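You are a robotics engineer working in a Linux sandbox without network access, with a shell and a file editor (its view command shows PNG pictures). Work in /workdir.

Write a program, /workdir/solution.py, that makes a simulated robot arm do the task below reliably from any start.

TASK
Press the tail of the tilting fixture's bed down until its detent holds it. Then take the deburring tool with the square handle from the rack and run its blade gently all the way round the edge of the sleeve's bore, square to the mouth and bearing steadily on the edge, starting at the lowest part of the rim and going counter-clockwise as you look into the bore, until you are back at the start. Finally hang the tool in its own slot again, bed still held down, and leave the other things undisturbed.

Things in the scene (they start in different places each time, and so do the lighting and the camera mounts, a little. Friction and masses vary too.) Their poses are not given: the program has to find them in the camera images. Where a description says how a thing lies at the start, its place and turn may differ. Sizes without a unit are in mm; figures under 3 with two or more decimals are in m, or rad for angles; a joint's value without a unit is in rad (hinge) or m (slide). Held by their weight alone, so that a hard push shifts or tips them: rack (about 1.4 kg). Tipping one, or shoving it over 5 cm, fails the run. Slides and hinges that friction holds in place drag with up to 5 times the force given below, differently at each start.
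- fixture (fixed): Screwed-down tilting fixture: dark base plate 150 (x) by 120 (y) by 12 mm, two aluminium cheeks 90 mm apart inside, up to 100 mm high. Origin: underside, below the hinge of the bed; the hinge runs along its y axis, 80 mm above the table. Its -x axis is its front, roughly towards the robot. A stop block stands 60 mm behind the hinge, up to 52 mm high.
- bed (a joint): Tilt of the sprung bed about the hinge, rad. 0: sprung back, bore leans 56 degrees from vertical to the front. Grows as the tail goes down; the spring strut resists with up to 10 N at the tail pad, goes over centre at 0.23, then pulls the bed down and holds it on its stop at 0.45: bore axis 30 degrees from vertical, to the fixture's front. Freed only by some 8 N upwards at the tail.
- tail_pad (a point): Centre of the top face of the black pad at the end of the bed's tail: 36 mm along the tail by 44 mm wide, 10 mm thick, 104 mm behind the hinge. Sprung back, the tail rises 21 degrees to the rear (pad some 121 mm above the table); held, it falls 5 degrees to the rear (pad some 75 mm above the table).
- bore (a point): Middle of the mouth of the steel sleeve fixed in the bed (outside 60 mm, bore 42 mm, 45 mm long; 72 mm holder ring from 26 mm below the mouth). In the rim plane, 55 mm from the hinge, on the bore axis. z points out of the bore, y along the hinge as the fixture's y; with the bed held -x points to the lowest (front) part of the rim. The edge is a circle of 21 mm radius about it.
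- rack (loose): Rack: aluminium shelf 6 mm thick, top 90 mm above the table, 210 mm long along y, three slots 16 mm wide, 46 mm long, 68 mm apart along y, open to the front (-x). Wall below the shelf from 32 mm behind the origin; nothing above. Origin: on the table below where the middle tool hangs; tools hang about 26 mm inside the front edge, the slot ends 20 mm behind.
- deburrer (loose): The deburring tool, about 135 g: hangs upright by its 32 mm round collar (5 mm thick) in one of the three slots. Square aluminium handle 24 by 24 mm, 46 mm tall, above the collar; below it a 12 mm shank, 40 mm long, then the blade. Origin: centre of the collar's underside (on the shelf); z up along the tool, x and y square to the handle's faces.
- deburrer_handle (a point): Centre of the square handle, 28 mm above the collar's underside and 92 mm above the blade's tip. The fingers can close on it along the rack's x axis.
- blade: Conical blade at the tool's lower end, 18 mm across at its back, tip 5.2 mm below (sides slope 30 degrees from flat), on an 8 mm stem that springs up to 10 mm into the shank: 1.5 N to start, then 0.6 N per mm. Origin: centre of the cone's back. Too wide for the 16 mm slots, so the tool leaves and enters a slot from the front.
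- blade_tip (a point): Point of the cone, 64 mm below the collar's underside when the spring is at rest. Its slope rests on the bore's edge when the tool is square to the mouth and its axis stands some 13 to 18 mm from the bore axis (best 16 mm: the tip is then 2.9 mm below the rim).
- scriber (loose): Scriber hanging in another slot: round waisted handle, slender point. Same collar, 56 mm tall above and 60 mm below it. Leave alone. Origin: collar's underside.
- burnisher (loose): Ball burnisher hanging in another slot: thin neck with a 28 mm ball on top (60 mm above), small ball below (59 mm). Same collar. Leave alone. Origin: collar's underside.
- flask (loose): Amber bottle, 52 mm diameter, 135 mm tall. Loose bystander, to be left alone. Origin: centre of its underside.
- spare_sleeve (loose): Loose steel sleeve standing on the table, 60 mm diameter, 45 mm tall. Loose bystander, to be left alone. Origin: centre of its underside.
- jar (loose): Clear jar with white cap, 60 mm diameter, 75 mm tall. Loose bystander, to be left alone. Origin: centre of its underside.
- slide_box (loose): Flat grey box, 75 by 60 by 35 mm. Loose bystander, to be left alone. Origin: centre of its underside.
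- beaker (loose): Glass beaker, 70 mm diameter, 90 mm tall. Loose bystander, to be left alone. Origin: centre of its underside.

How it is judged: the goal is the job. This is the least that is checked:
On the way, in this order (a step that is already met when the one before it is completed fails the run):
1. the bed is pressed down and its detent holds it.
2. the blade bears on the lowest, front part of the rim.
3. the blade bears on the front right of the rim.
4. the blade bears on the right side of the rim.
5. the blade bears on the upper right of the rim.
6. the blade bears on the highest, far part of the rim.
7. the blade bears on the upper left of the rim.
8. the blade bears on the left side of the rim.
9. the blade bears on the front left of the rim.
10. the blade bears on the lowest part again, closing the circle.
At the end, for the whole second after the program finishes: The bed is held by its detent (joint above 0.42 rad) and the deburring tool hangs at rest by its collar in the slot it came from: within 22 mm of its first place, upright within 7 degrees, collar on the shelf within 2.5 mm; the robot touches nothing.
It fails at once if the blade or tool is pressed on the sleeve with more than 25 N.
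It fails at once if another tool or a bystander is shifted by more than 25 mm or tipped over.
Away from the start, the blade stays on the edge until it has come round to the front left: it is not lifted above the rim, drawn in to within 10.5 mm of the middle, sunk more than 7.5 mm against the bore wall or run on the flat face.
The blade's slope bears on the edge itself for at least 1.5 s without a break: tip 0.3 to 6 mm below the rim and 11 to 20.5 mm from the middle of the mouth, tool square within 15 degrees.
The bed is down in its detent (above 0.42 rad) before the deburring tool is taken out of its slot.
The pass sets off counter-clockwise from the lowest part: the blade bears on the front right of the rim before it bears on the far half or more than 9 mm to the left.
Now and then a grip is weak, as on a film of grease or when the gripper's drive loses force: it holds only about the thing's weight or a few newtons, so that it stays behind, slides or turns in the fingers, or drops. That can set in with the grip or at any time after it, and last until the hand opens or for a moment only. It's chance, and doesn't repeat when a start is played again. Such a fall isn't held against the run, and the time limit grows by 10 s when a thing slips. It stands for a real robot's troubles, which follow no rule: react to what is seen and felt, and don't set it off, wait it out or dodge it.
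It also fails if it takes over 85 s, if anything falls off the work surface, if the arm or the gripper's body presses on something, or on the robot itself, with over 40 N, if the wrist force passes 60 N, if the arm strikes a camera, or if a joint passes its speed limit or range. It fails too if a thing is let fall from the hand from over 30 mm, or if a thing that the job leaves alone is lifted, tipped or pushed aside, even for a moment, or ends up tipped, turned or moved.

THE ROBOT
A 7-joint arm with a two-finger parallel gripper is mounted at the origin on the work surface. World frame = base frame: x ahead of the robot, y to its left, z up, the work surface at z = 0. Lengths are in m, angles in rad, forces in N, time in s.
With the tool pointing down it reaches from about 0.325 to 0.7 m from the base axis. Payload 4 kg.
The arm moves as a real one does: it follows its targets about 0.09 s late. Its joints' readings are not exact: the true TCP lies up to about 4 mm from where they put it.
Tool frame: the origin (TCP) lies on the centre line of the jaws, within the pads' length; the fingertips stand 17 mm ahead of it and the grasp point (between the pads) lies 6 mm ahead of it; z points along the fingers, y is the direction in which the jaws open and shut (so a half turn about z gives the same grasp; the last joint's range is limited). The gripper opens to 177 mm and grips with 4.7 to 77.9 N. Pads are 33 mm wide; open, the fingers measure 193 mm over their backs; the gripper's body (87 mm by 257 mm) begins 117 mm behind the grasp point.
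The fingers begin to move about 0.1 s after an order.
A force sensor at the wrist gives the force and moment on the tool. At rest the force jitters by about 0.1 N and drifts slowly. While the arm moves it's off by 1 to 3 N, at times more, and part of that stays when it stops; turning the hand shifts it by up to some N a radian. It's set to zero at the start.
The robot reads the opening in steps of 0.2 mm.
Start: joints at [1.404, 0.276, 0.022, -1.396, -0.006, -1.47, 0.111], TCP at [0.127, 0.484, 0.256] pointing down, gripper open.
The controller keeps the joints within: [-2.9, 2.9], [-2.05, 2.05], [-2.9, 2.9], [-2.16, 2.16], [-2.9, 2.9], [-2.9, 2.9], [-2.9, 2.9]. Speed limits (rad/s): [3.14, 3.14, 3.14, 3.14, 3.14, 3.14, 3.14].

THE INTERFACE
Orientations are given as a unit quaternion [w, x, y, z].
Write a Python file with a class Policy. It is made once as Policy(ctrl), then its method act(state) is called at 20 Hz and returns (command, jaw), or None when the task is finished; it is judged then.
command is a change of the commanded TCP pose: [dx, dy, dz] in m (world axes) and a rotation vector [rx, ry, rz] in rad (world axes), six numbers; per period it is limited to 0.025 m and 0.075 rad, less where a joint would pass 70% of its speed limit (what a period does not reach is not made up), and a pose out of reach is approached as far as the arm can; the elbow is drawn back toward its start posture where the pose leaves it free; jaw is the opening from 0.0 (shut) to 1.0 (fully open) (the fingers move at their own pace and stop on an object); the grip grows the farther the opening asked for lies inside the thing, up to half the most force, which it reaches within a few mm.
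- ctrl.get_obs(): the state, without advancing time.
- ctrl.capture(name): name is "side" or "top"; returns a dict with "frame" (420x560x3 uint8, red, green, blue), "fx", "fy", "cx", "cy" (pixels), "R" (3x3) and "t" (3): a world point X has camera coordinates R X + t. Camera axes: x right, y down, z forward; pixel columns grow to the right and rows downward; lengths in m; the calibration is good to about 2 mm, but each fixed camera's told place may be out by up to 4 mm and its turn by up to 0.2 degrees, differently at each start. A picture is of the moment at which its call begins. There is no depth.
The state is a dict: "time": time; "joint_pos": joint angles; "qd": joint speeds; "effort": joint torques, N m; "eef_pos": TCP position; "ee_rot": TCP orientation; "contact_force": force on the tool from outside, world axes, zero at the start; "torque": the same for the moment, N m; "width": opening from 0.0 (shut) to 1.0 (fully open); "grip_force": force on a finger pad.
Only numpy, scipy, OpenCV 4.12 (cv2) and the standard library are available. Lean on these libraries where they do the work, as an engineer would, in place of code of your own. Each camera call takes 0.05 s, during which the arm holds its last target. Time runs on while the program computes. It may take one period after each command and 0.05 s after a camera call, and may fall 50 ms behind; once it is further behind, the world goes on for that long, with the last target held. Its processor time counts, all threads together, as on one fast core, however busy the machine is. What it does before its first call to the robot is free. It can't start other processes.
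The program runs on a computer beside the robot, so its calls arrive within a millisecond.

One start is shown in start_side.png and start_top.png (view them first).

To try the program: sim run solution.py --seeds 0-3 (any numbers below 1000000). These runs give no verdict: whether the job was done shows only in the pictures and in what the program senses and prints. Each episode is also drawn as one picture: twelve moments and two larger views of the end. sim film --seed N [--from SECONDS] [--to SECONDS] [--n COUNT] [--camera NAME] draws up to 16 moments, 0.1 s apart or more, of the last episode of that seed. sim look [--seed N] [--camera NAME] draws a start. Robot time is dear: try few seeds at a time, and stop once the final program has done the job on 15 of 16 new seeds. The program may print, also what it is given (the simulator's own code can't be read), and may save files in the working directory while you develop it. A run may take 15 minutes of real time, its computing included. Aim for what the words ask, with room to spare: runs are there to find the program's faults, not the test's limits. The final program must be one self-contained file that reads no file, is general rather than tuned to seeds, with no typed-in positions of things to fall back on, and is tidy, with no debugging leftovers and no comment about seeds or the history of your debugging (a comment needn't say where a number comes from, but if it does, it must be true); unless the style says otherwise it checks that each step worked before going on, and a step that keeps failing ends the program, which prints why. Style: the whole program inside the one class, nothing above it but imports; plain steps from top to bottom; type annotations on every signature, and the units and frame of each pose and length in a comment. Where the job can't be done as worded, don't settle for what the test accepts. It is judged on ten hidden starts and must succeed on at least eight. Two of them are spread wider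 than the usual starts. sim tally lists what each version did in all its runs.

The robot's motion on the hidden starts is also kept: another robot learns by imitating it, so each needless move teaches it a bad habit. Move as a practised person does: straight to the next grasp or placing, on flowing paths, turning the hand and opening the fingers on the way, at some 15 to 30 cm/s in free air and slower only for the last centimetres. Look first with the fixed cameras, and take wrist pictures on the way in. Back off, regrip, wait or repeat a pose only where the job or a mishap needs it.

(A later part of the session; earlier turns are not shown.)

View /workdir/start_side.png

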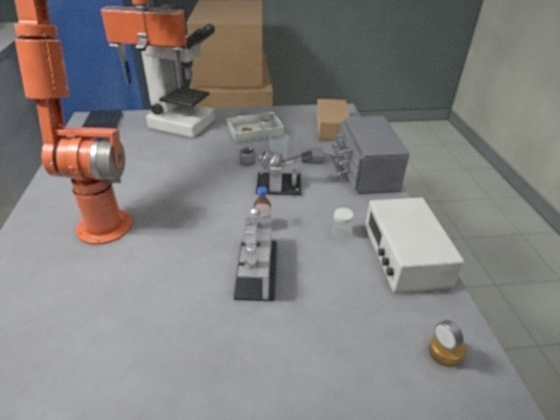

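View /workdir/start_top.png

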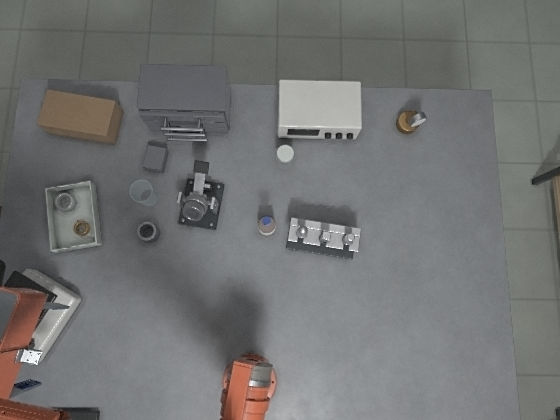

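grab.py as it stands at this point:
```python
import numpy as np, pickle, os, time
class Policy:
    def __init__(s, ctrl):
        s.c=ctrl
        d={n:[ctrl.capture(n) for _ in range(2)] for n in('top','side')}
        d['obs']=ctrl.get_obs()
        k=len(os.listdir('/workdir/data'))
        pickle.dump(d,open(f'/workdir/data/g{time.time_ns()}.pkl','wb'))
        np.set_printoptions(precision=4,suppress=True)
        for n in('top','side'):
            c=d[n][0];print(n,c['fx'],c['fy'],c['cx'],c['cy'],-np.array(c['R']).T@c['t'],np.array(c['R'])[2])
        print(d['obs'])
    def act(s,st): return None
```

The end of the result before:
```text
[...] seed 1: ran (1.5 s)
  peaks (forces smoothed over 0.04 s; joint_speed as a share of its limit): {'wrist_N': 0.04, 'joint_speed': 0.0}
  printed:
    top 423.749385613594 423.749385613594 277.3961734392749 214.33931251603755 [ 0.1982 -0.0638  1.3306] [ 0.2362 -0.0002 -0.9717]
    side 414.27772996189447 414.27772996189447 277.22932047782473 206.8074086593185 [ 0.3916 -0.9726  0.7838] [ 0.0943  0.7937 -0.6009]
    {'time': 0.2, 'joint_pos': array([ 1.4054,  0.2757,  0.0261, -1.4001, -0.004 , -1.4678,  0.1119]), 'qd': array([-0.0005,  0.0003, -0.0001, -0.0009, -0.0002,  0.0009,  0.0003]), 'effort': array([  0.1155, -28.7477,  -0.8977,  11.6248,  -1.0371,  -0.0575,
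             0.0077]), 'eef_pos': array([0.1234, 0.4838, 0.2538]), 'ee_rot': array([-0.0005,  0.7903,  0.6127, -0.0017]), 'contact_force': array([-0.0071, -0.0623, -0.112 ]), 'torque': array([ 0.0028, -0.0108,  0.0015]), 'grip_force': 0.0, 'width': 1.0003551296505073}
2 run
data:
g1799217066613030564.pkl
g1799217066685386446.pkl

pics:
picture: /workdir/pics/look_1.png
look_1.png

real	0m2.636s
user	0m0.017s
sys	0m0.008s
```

```bash
cd /workdir; sim run grab.py --seeds 2-23 | grep -c ran; ls data | wc -l; python3 -c "
import cv2,numpy as np,pickle,glob
F=sorted(glob.glob('data/g*.pkl'))
for k,f in enumerate(F):
    import os; os.rename(f,f'data/s{k}.pkl')
for p in range(2):
  ims=[pickle.load(open(f'data/s{k}.pkl','rb'))['top'][0]['frame'][60:330,80:480,::-1] for k in range(12*p,12*p+12)]
  cv2.imwrite(f'/tmp/m{p}.png',np.vstack([np.hstack(ims[i*4:i*4+4]) for i in range(3)]))
"
```

View /tmp/m0.png

View /tmp/m1.png

View /workdir/pics/look_1.png

```text
22
24
```

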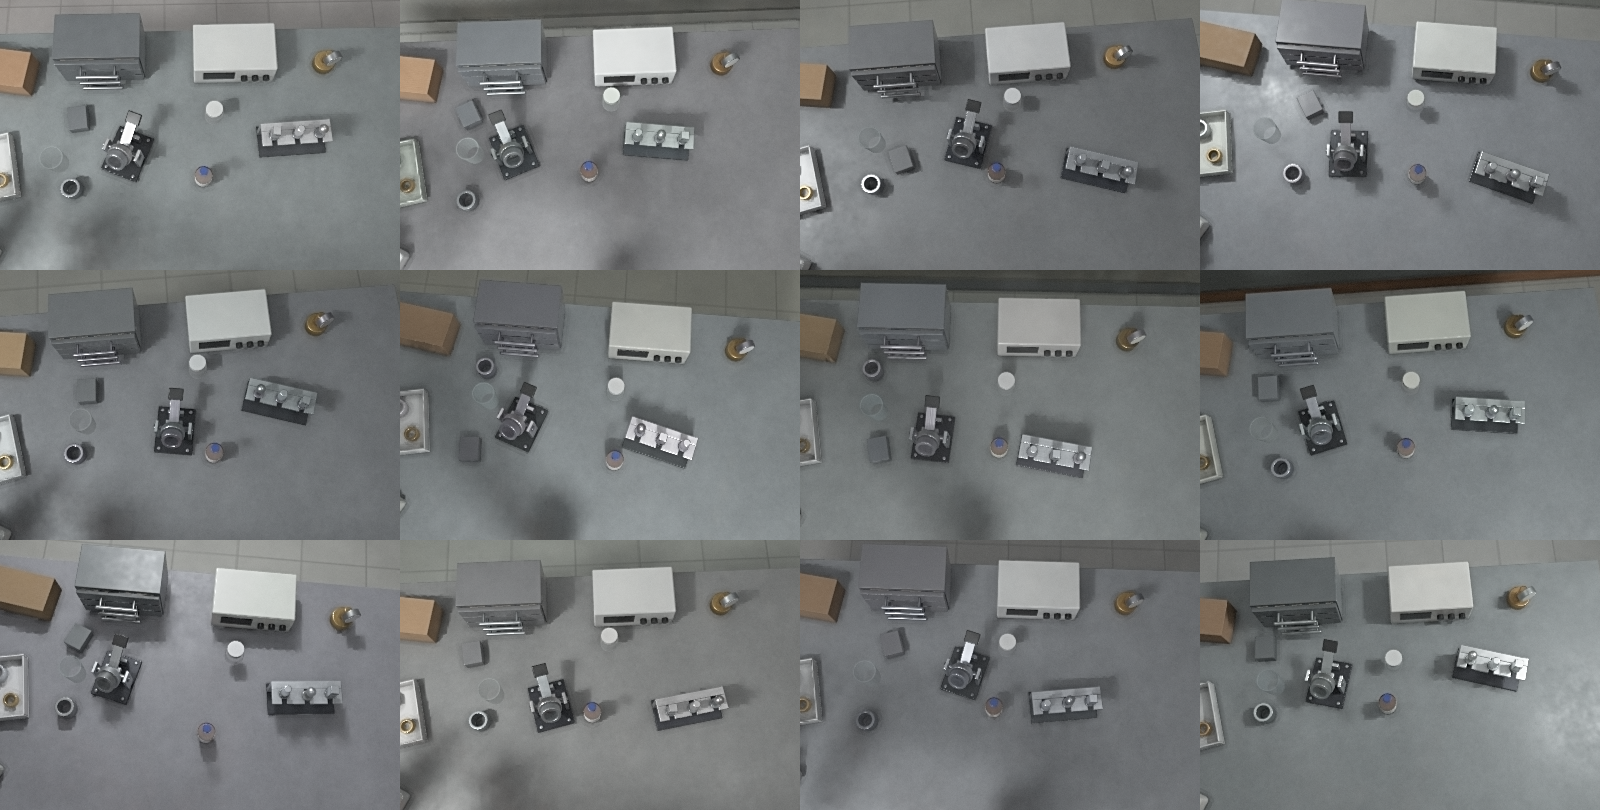

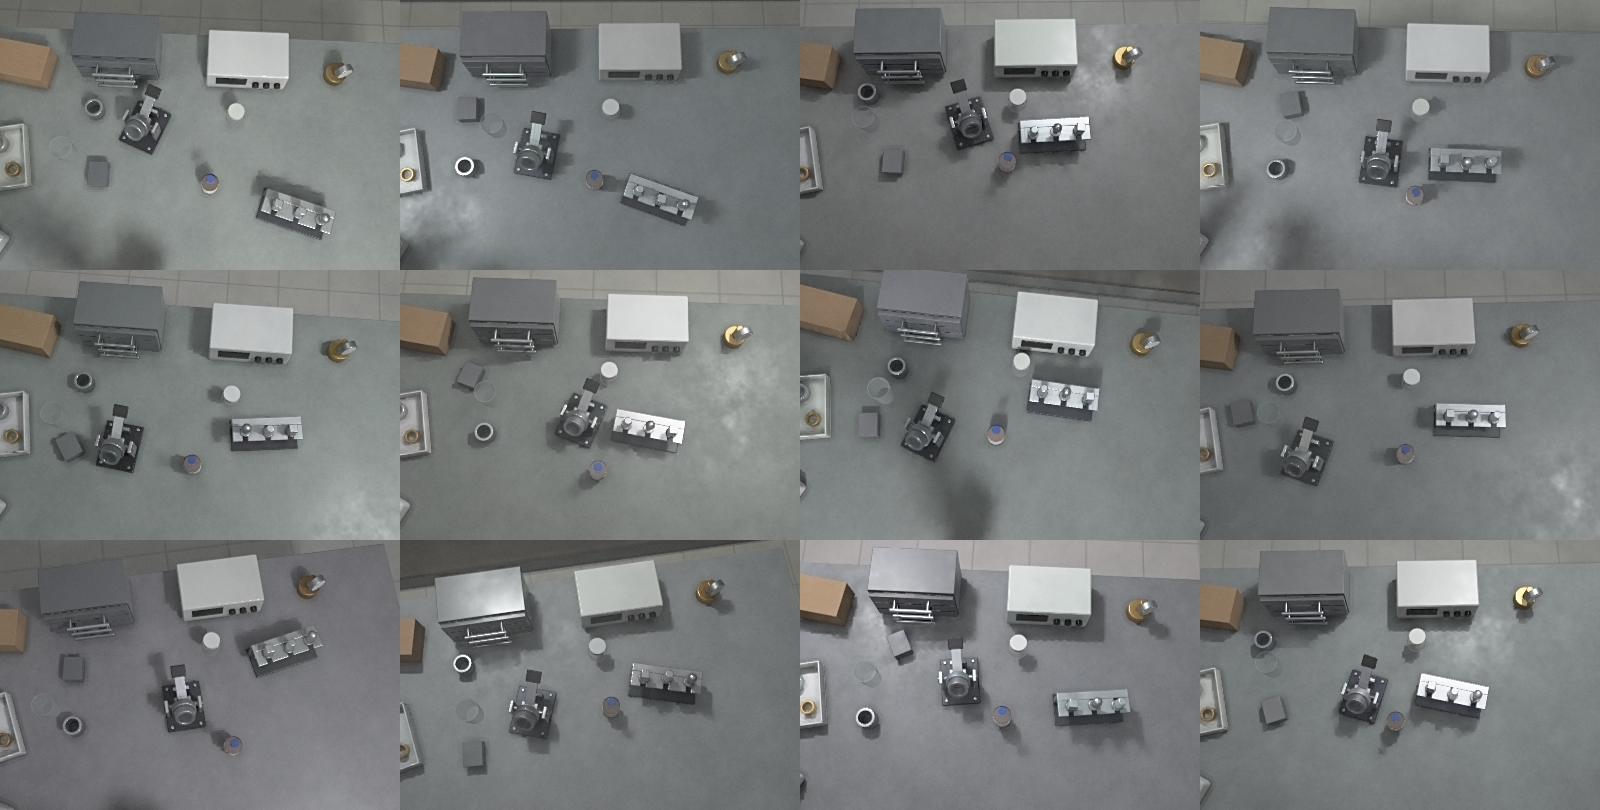

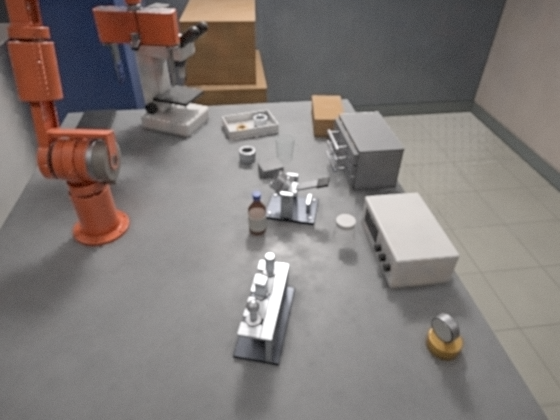

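```bash
cd /workdir; cat > util.py <<'E'
import cv2,numpy as np,pickle
np.set_printoptions(precision=4,suppress=True,linewidth=160)
def load(k): return pickle.load(open(f'/workdir/data/s{k}.pkl','rb'))
def proj(c,X):
    P=X@np.array(c['R']).T+np.array(c['t']); return np.stack([c['fx']*P[...,0]/P[...,2]+c['cx'],c['fy']*P[...,1]/P[...,2]+c['cy']],-1)
def Rz(a): return np.array([[np.cos(a),-np.sin(a),0],[np.sin(a),np.cos(a),0],[0,0,1]])
def rect(c,pose,z,xr,yr,res,img=None):
    xs=np.arange(xr[1],xr[0],-res);ys=np.arange(yr[1],yr[0],-res)
    X,Y=np.meshgrid(xs,ys,indexing='ij');P=np.stack([X,Y,0*X+z],-1)@Rz(pose[2]).T+[pose[0],pose[1],0]
    uv=proj(c,P).astype(np.float32)
    return cv2.remap(c['frame'] if img is None else img,uv[...,0],uv[...,1],cv2.INTER_CUBIC)
E
python3 -c "
from util import *
for k in range(0,24,3):
  d=load(k);print(d['obs']['joint_pos'],d['obs']['eef_pos'], (d['top'][0]['frame'].astype(float)-d['top'][1]['frame']).std(),(d['side'][0]['frame'].astype(float)-d['side'][1]['frame']).std())
ims=[rect(load(k)['top'][0],(0,0,0),0.012,(0.3,0.75),(-0.5,0.4),0.001) for k in (0,2,3,20,21,17)]
cv2.imwrite('/tmp/a.png',np.vstack([np.hstack(ims[i*2:i*2+2]) for i in range(3)])[...,::-1])
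ims=[cv2.resize(load(k)['side'][0]['frame'][130:380,190:370],None,fx=2,fy=2,interpolation=cv2.INTER_CUBIC) for k in range(15)]
cv2.imwrite('/tmp/b.png',np.vstack([np.hstack(ims[i*5:i*5+5]) for i in range(3)])[...,::-1])
"
```

View /tmp/a.png

View /tmp/b.png

```text
[ 1.4054  0.2757  0.0261 -1.4001 -0.004  -1.4678  0.1119] [0.1234 0.4838 0.2539] 2.0318108248597193 2.8016935301458967
[ 1.4054  0.2757  0.0261 -1.4001 -0.004  -1.4677  0.1119] [0.1234 0.4838 0.2538] 2.1294815810925054 2.734295499362875
[ 1.4054  0.2757  0.026  -1.4001 -0.004  -1.4678  0.1119] [0.1234 0.4838 0.2538] 2.1865138732639773 2.688350994488227
[ 1.4054  0.2757  0.026  -1.4001 -0.004  -1.4678  0.1119] [0.1234 0.4838 0.2539] 2.070800993756253 2.604437193753888
[ 1.4054  0.2757  0.0261 -1.4001 -0.004  -1.4678  0.1119] [0.1234 0.4838 0.2539] 2.0955131703752 2.5196584563057436
[ 1.4054  0.2757  0.0261 -1.4001 -0.004  -1.4678  0.1119] [0.1234 0.4838 0.2538] 2.0693569186203185 2.7471157817641645
[ 1.4054  0.2757  0.0261 -1.4001 -0.004  -1.4677  0.1119] [0.1234 0.4838 0.2538] 2.091843002542014 2.6683409252010626
[ 1.4054  0.2757  0.0261 -1.4001 -0.004  -1.4678  0.1119] [0.1234 0.4838 0.2538] 2.187894016483971 2.6562296447716327
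```

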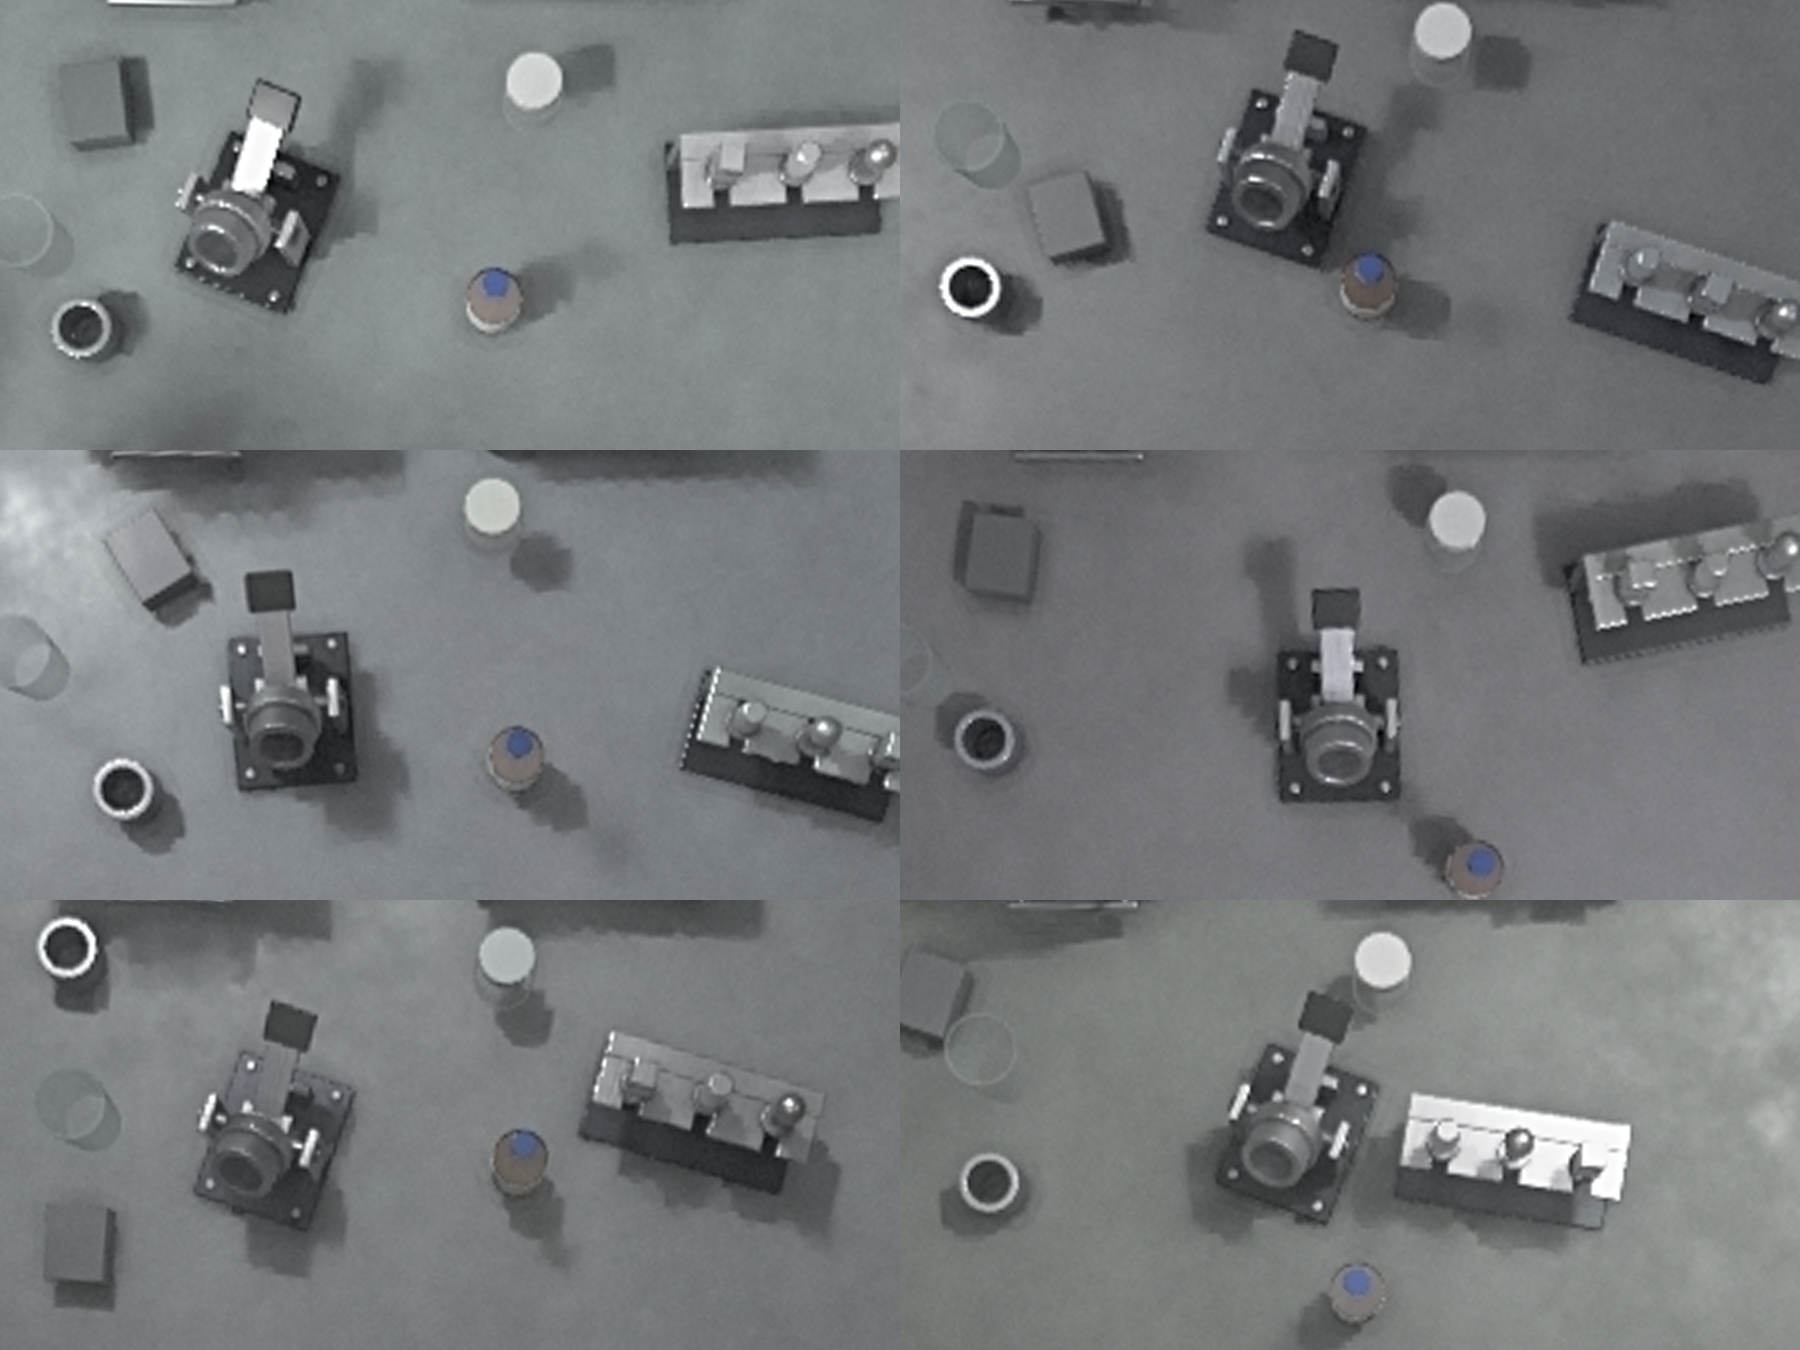

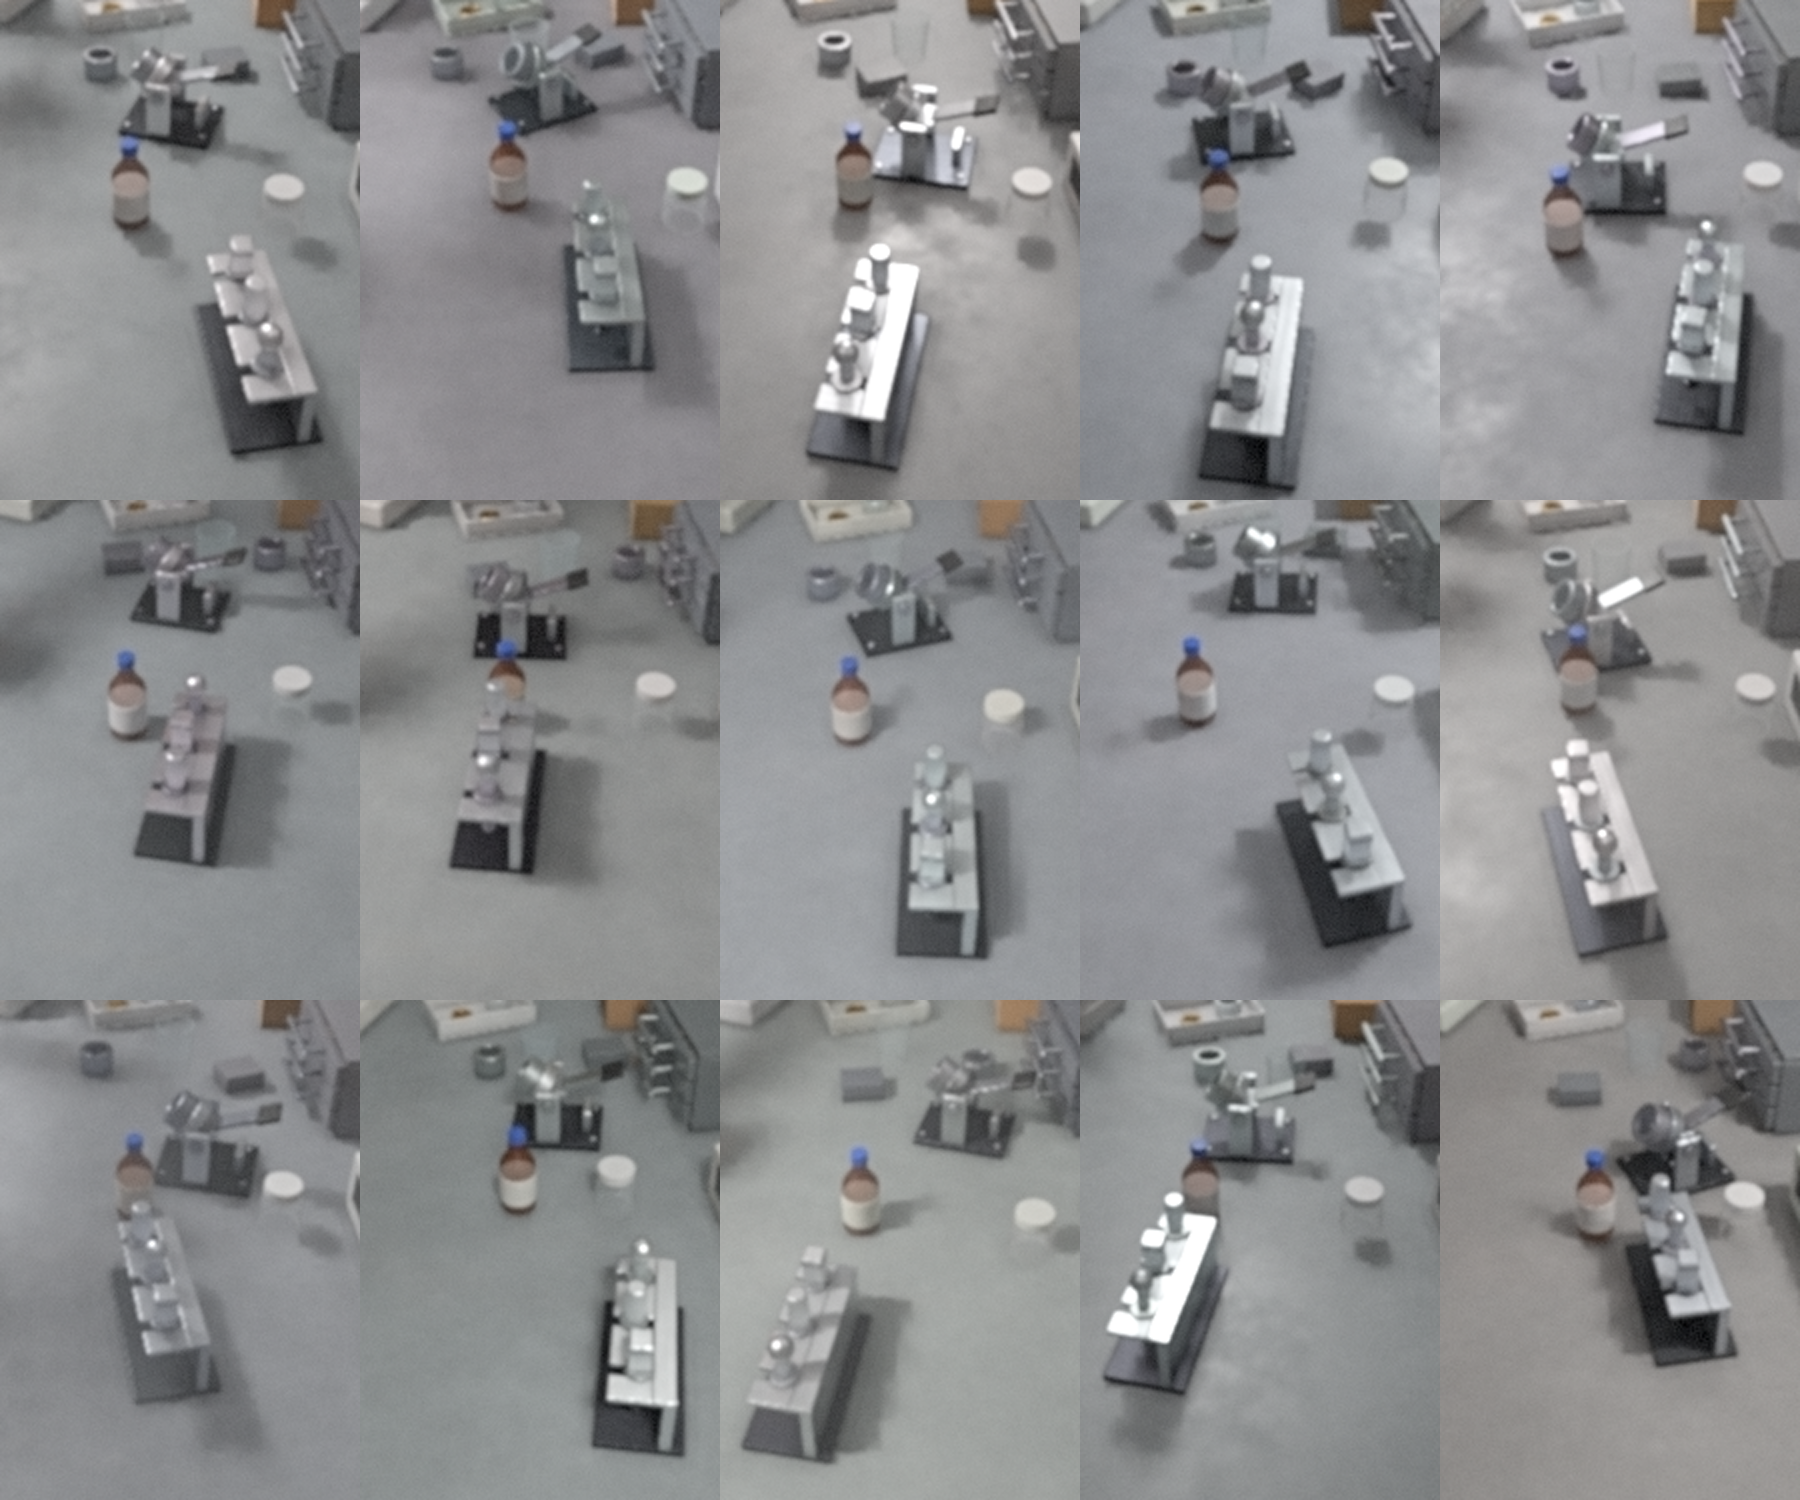

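```bash
cd /workdir; cat > fit0.py <<'E'
from util import *
from scipy.optimize import minimize
from scipy.ndimage import map_coordinates as mc
import time
def seg(a,b,pol=0,step=4):
    a=np.array(a,float);b=np.array(b,float);L=np.linalg.norm(b-a);n=max(1,int(L/step))
    t=(np.arange(n)+.5)/n
    return np.hstack([(a+t[:,None]*(b-a))/1000,np.tile((b-a)/L,(n,1))])
def loop(P): return np.vstack([seg(P[i],P[(i+1)%len(P)]) for i in range(len(P))])
def R_(x0,x1,y0,y1,z): return loop([(x0,y0,z),(x1,y0,z),(x1,y1,z),(x0,y1,z)])
FIX=np.vstack([R_(-60,90,-60,60,12),R_(78,112,-22,22,121),seg((30,15,100),(75,15,100)),seg((30,-15,100),(75,-15,100)),R_(-18,18,45,55,100),R_(-18,18,-55,-45,100)])
RACK=np.vstack([seg((44,-105,90),(44,105,90)),seg((-26,105,90),(44,105,90)),seg((-26,-105,90),(44,-105,90)),seg((-35,-105,8),(-35,105,8))]+[seg((-26,a,90),(-26,b,90)) for a,b in((-105,-76),(-60,-8),(8,60),(76,105))])
def gray(c): return np.log(c['frame'].astype(np.float32).mean(2)+20)
def coarse(c,M):
    g=gray(c);res=.003;xr=(.15,.95);yr=(-.7,.6);m=50
    G={}
    for z in np.unique(M[:,2].round(3)):
        r=rect(c,(0,0,0),z,xr,yr,res,g)[::-1,::-1]
        G[z]=(cv2.Sobel(r,-1,0,1)/8,cv2.Sobel(r,-1,1,0)/8)
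    H,W=r.shape;best=(-1e9,)
    for a in np.radians(np.arange(-45,46,3)):
        S=0;P=M[:,:3]@Rz(a).T;cache={}
        for z,(gx,gy) in G.items():
            u=np.abs(gx*np.float32(np.cos(a))+gy*np.float32(np.sin(a)));v=np.abs(-gx*np.float32(np.sin(a))+gy*np.float32(np.cos(a)))
            cache[z]=(u-v)/(np.hypot(u,v)+.05)
        for p,d in zip(P,M[:,3:]):
            i,j=np.round(p[:2]/res).astype(int)+m
            w=cache[p[2].round(3)][i:i+H-2*m,j:j+W-2*m]
            S=S+w if abs(d[1])>.5 else S-w
        i,j=np.unravel_index(S.argmax(),S.shape)
        if S[i,j]/len(M)>best[0]: best=(S[i,j]/len(M),xr[1]-(H-1-i-m)*res,yr[1]-(W-1-j-m)*res,a)
    return best
def fine(c,M,p0):
    g=cv2.GaussianBlur(gray(c),(0,0),.7);gx=cv2.Sobel(g,-1,1,0)/8;gy=cv2.Sobel(g,-1,0,1)/8
    def f(q):
        p=p0+q*[.001,.001,.01];R=Rz(p[2]);P=M[:,:3]@R.T+[p[0],p[1],0]
        uv=proj(c,P);t=proj(c,P+M[:,3:]@R.T*.001)-uv;t/=np.linalg.norm(t,axis=1)[:,None]
        a=mc(gx,uv.T[::-1],order=1);b=mc(gy,uv.T[::-1],order=1)
        return -np.sqrt(np.abs(a*t[:,1]-b*t[:,0])+.01).mean()
    r=minimize(f,np.zeros(3),method='Nelder-Mead',options=dict(initial_simplex=np.vstack([np.zeros(3),np.eye(3)*1.5]),xatol=.02,fatol=1e-4))
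    return p0+r.x*[.001,.001,.01]
if __name__=='__main__':
  out=[]
  for k in range(24):
    c=load(k)['top'][0];t=time.time();a=coarse(c,FIX);b=coarse(c,RACK)
    fa=fine(c,FIX,np.array(a[1:]));fb=fine(c,RACK,np.array(b[1:]));out.append((fa,fb))
    print(k,round(a[0],2),fa,round(b[0],2),fb,round(time.time()-t,2))
  np.save('/tmp/p0.npy',out)
E
python3 fit0.py; cat > avg.py <<'E'
from util import *
P=np.load('/tmp/p0.npy')
def grid(im,xr,yr,res):
    im=np.clip((im-im.min())/(np.percentile(im,99.8)-im.min())*255,0,255).astype(np.uint8).copy()
    for x in range(-200,200,20):
        r=int((xr[1]-x/1000)/res);cv2.line(im,(0,r),(12,r),(0,255,255));cv2.putText(im,str(x),(14,r+4),0,.4,(0,255,255))
        r=int((yr[1]-x/1000)/res);cv2.line(im,(r,0),(r,12),(0,255,255));cv2.putText(im,str(x),(r-10,24),0,.4,(0,255,255))
    return im
res=.00025
def av(o,cam,z,xr,yr): return grid(np.mean([rect(load(k)[cam][0],P[k,o],z,xr,yr,res) for k in range(24)],0),xr,yr,res)
cv2.imwrite('/tmp/a.png',np.vstack([np.hstack([av(0,cam,z,(-.08,.12),(-.075,.075)) for z in(.012,.1,.121)]) for cam in('top','side')]))
cv2.imwrite('/tmp/b.png',np.vstack([np.hstack([av(1,cam,z,(-.06,.08),(-.12,.12)) for z in(.008,.09)]) for cam in('top','side')]))
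E
python3 avg.py
```

View /tmp/a.png

View /tmp/b.png

```text
0 0.43 [ 0.5154  0.148  -0.3621] 0.56 [ 0.5522 -0.3732  0.051 ] 0.38
1 0.45 [0.5266 0.1994 0.3608] 0.51 [ 0.5435 -0.253  -0.1204] 0.37
2 0.48 [ 0.5586  0.0191 -0.3228] 0.46 [ 0.4359 -0.3801 -0.3192] 0.37
3 0.49 [0.4782 0.1081 0.056 ] 0.47 [ 0.443  -0.3892 -0.2612] 0.38
4 0.51 [ 0.4858  0.0005 -0.1727] 0.5 [ 0.5484 -0.3303 -0.3263] 0.38
5 0.46 [ 0.4915  0.1908 -0.3315] 0.54 [ 0.4673 -0.2501 -0.2584] 0.38
6 0.51 [ 0.4647  0.1255 -0.0916] 0.53 [ 0.4178 -0.2476 -0.1684] 0.38
7 0.48 [0.5155 0.1507 0.2302] 0.56 [ 0.5135 -0.3611 -0.1494] 0.38
8 0.42 [ 0.5362  0.215  -0.2205] 0.49 [ 0.5253 -0.3757  0.0964] 0.38
9 0.47 [0.4861 0.0769 0.2224] 0.54 [ 0.4582 -0.3522  0.1534] 0.39
10 0.45 [ 0.5561  0.0284 -0.2802] 0.51 [ 0.4592 -0.29    0.1184] 0.37
11 0.47 [ 0.5572  0.1443 -0.258 ] 0.56 [ 0.57   -0.3657 -0.2707] 0.37
12 0.49 [ 0.588   0.1276 -0.3694] 0.48 [ 0.3336 -0.355  -0.2818] 0.37
13 0.42 [ 0.5067  0.131  -0.1919] 0.49 [ 0.3585 -0.2461 -0.3469] 0.37
14 0.44 [0.5931 0.0136 0.2903] 0.59 [ 0.5468 -0.2479  0.0477] 0.37
15 0.49 [ 0.4694  0.006  -0.1013] 0.62 [ 0.4673 -0.2493 -0.0139] 0.37
16 0.48 [ 0.4276  0.1848 -0.1253] 0.59 [ 0.5031 -0.2691  0.1212] 0.38
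17 0.4 [ 0.5073  0.0067 -0.3672] 0.58 [ 0.4776 -0.2044 -0.1591] 0.37
18 0.46 [ 0.4304  0.1682 -0.3311] 0.52 [ 0.5841 -0.2459 -0.0327] 0.38
19 0.4 [ 0.4213  0.2116 -0.3443] 0.62 [ 0.5263 -0.2958 -0.049 ] 0.38
20 0.44 [ 0.4609 -0.0383  0.0178] 0.52 [ 0.5959 -0.3792  0.1908] 0.39
21 0.35 [ 0.5005  0.1289 -0.3449] 0.38 [0.7526 0.1835 0.0105] 0.38
22 0.44 [0.5438 0.0637 0.1147] 0.52 [ 0.4756 -0.3388  0.1043] 0.38
23 0.47 [ 0.4866  0.0423 -0.3154] 0.61 [ 0.4801 -0.2353 -0.2325] 0.37
```

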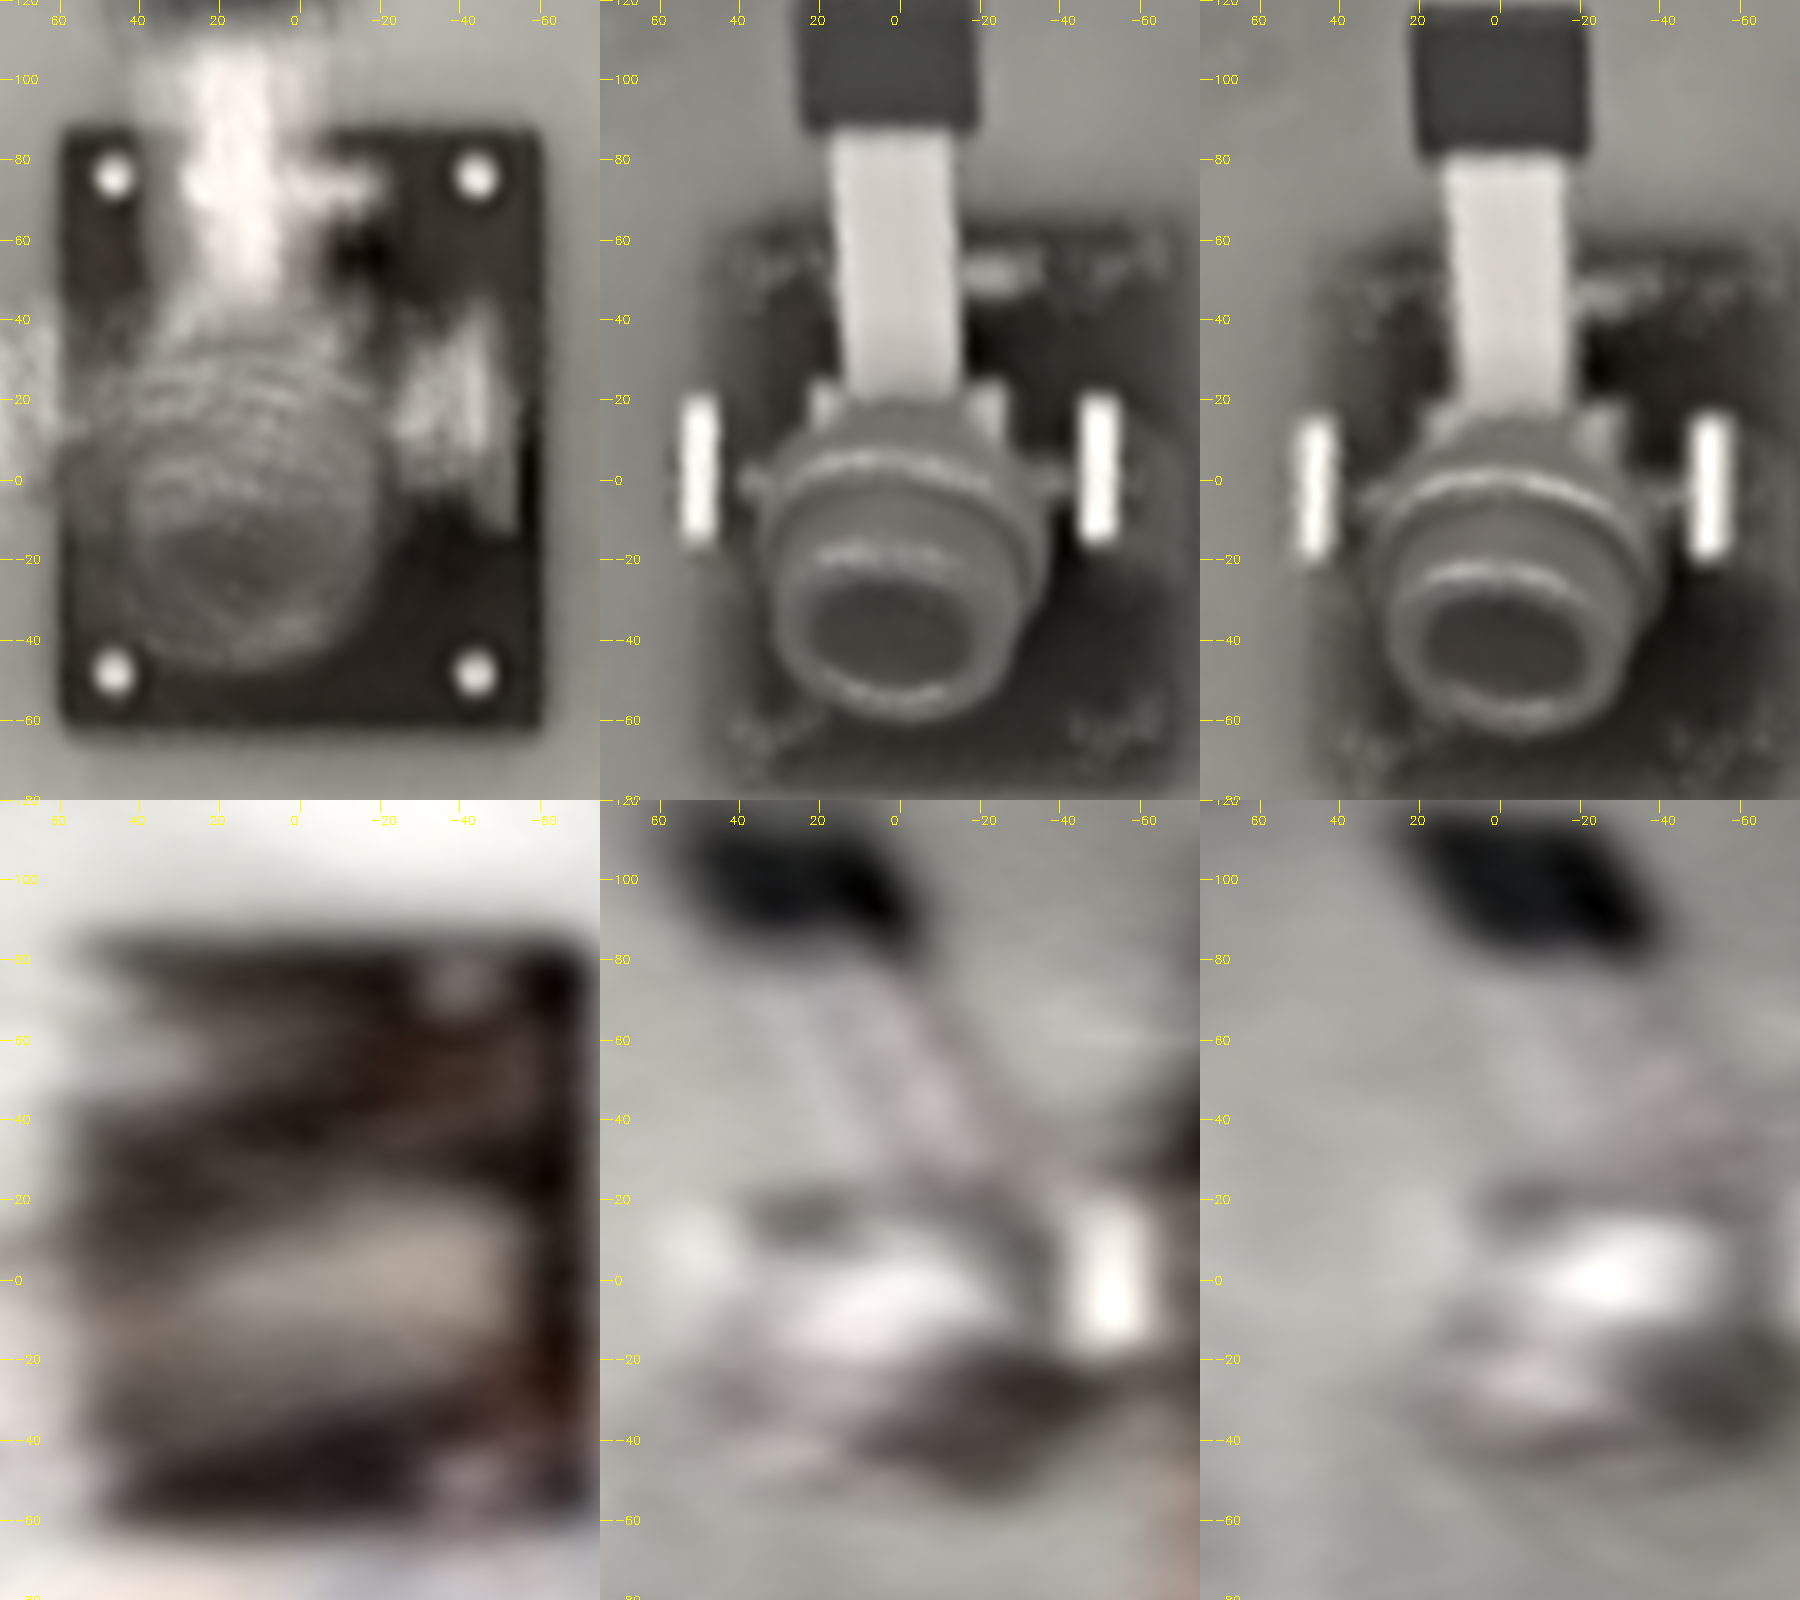

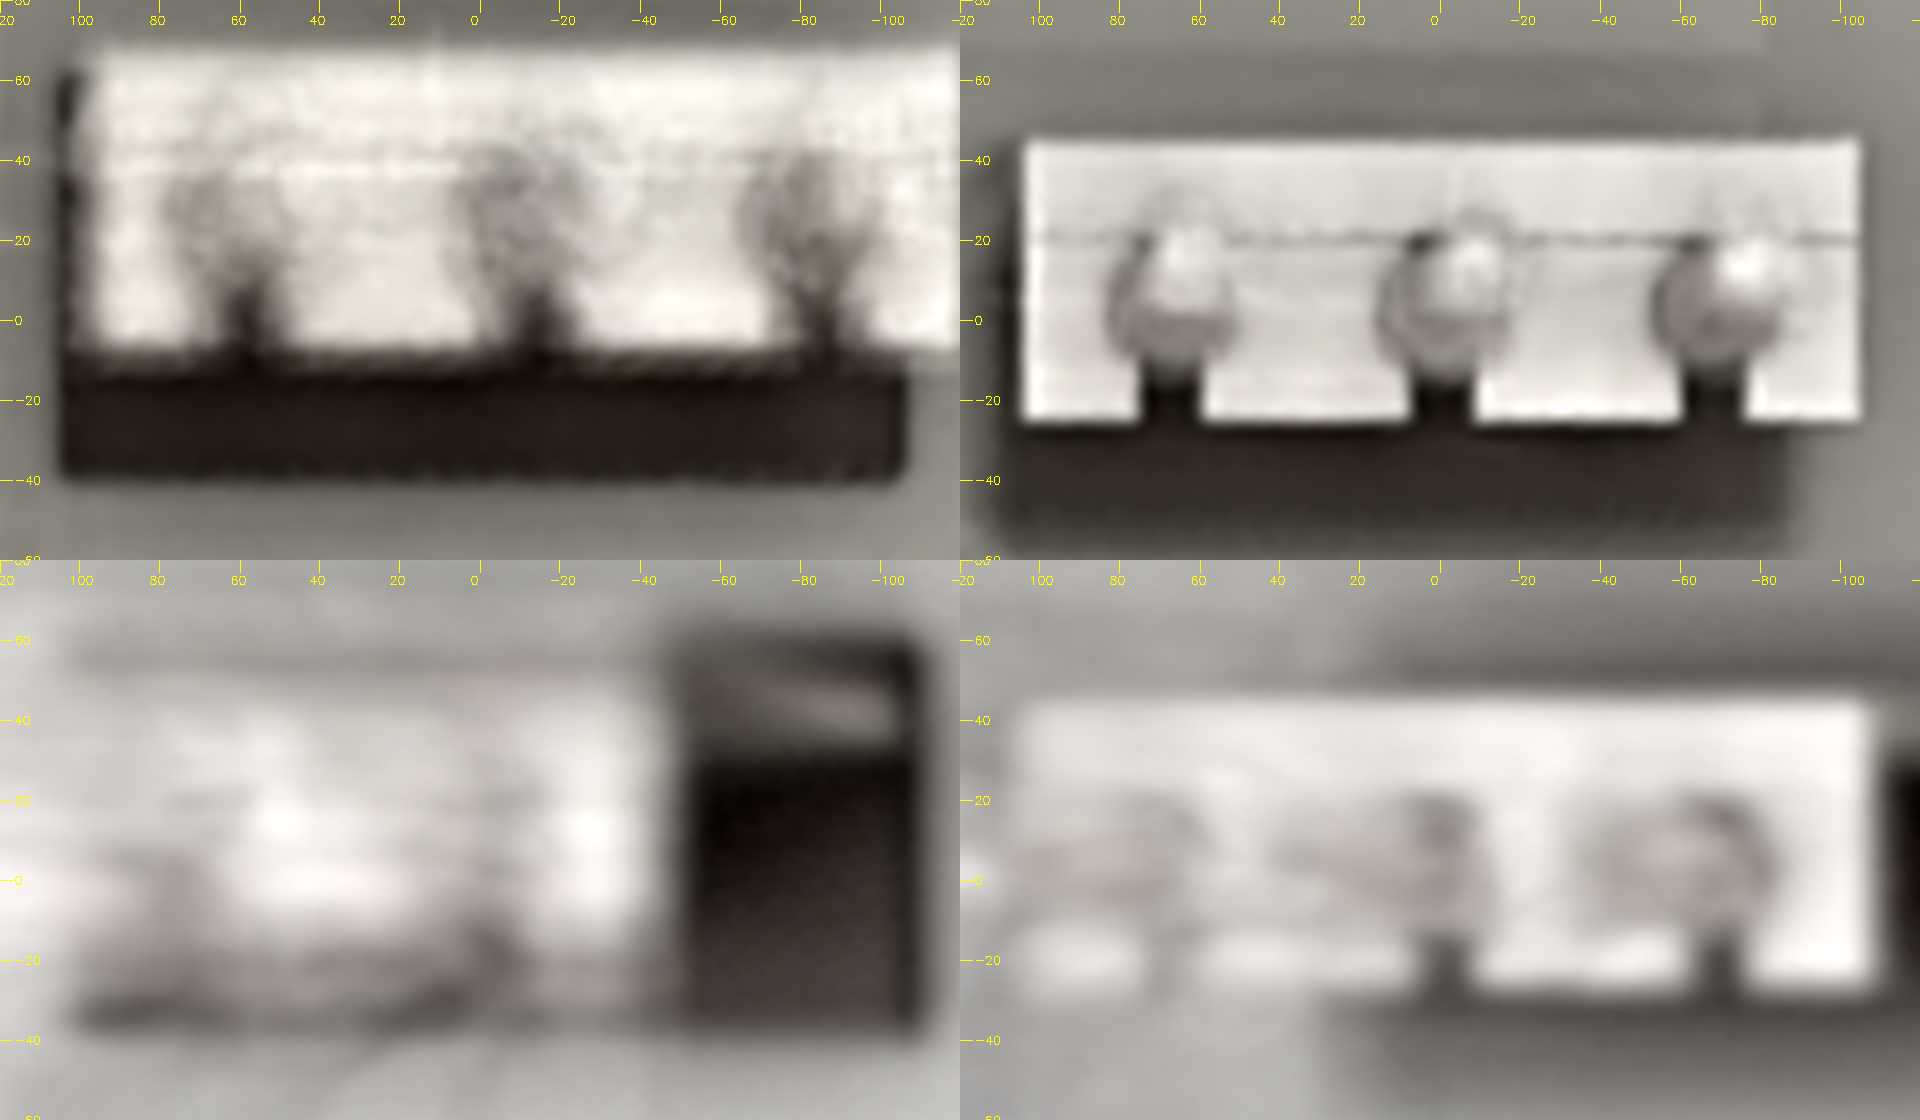

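```bash
cd /workdir; cat > t1.py <<'E'
from fit0 import *
P=np.load('/tmp/p0.npy')
P[21,1]=fine(load(21)['top'][0],RACK,np.array([0.0,0,0])+np.array([.5,-.27,-.25])) 
best=max(((-0,)),) 
c=load(21)['top'][0]; c2=dict(c); f=c['frame'].copy(); f[:,:290]=100; c2['frame']=f
b=coarse(c2,RACK);P[21,1]=fine(c,RACK,np.array(b[1:]));np.save('/tmp/p0.npy',P)
ims=[]
for k in range(24):
    d=load(k);im=rect(d['top'][0],P[k,1],.141,(-.04,.03),(-.1,.1),.00045).copy();cv2.putText(im,str(k),(2,14),0,.5,(255,255,0));ims.append(im)
cv2.imwrite('/tmp/a.png',np.vstack([np.hstack(ims[i*4:i*4+4]) for i in range(6)])[...,::-1])
E
python3 t1.py
```

View /tmp/a.png

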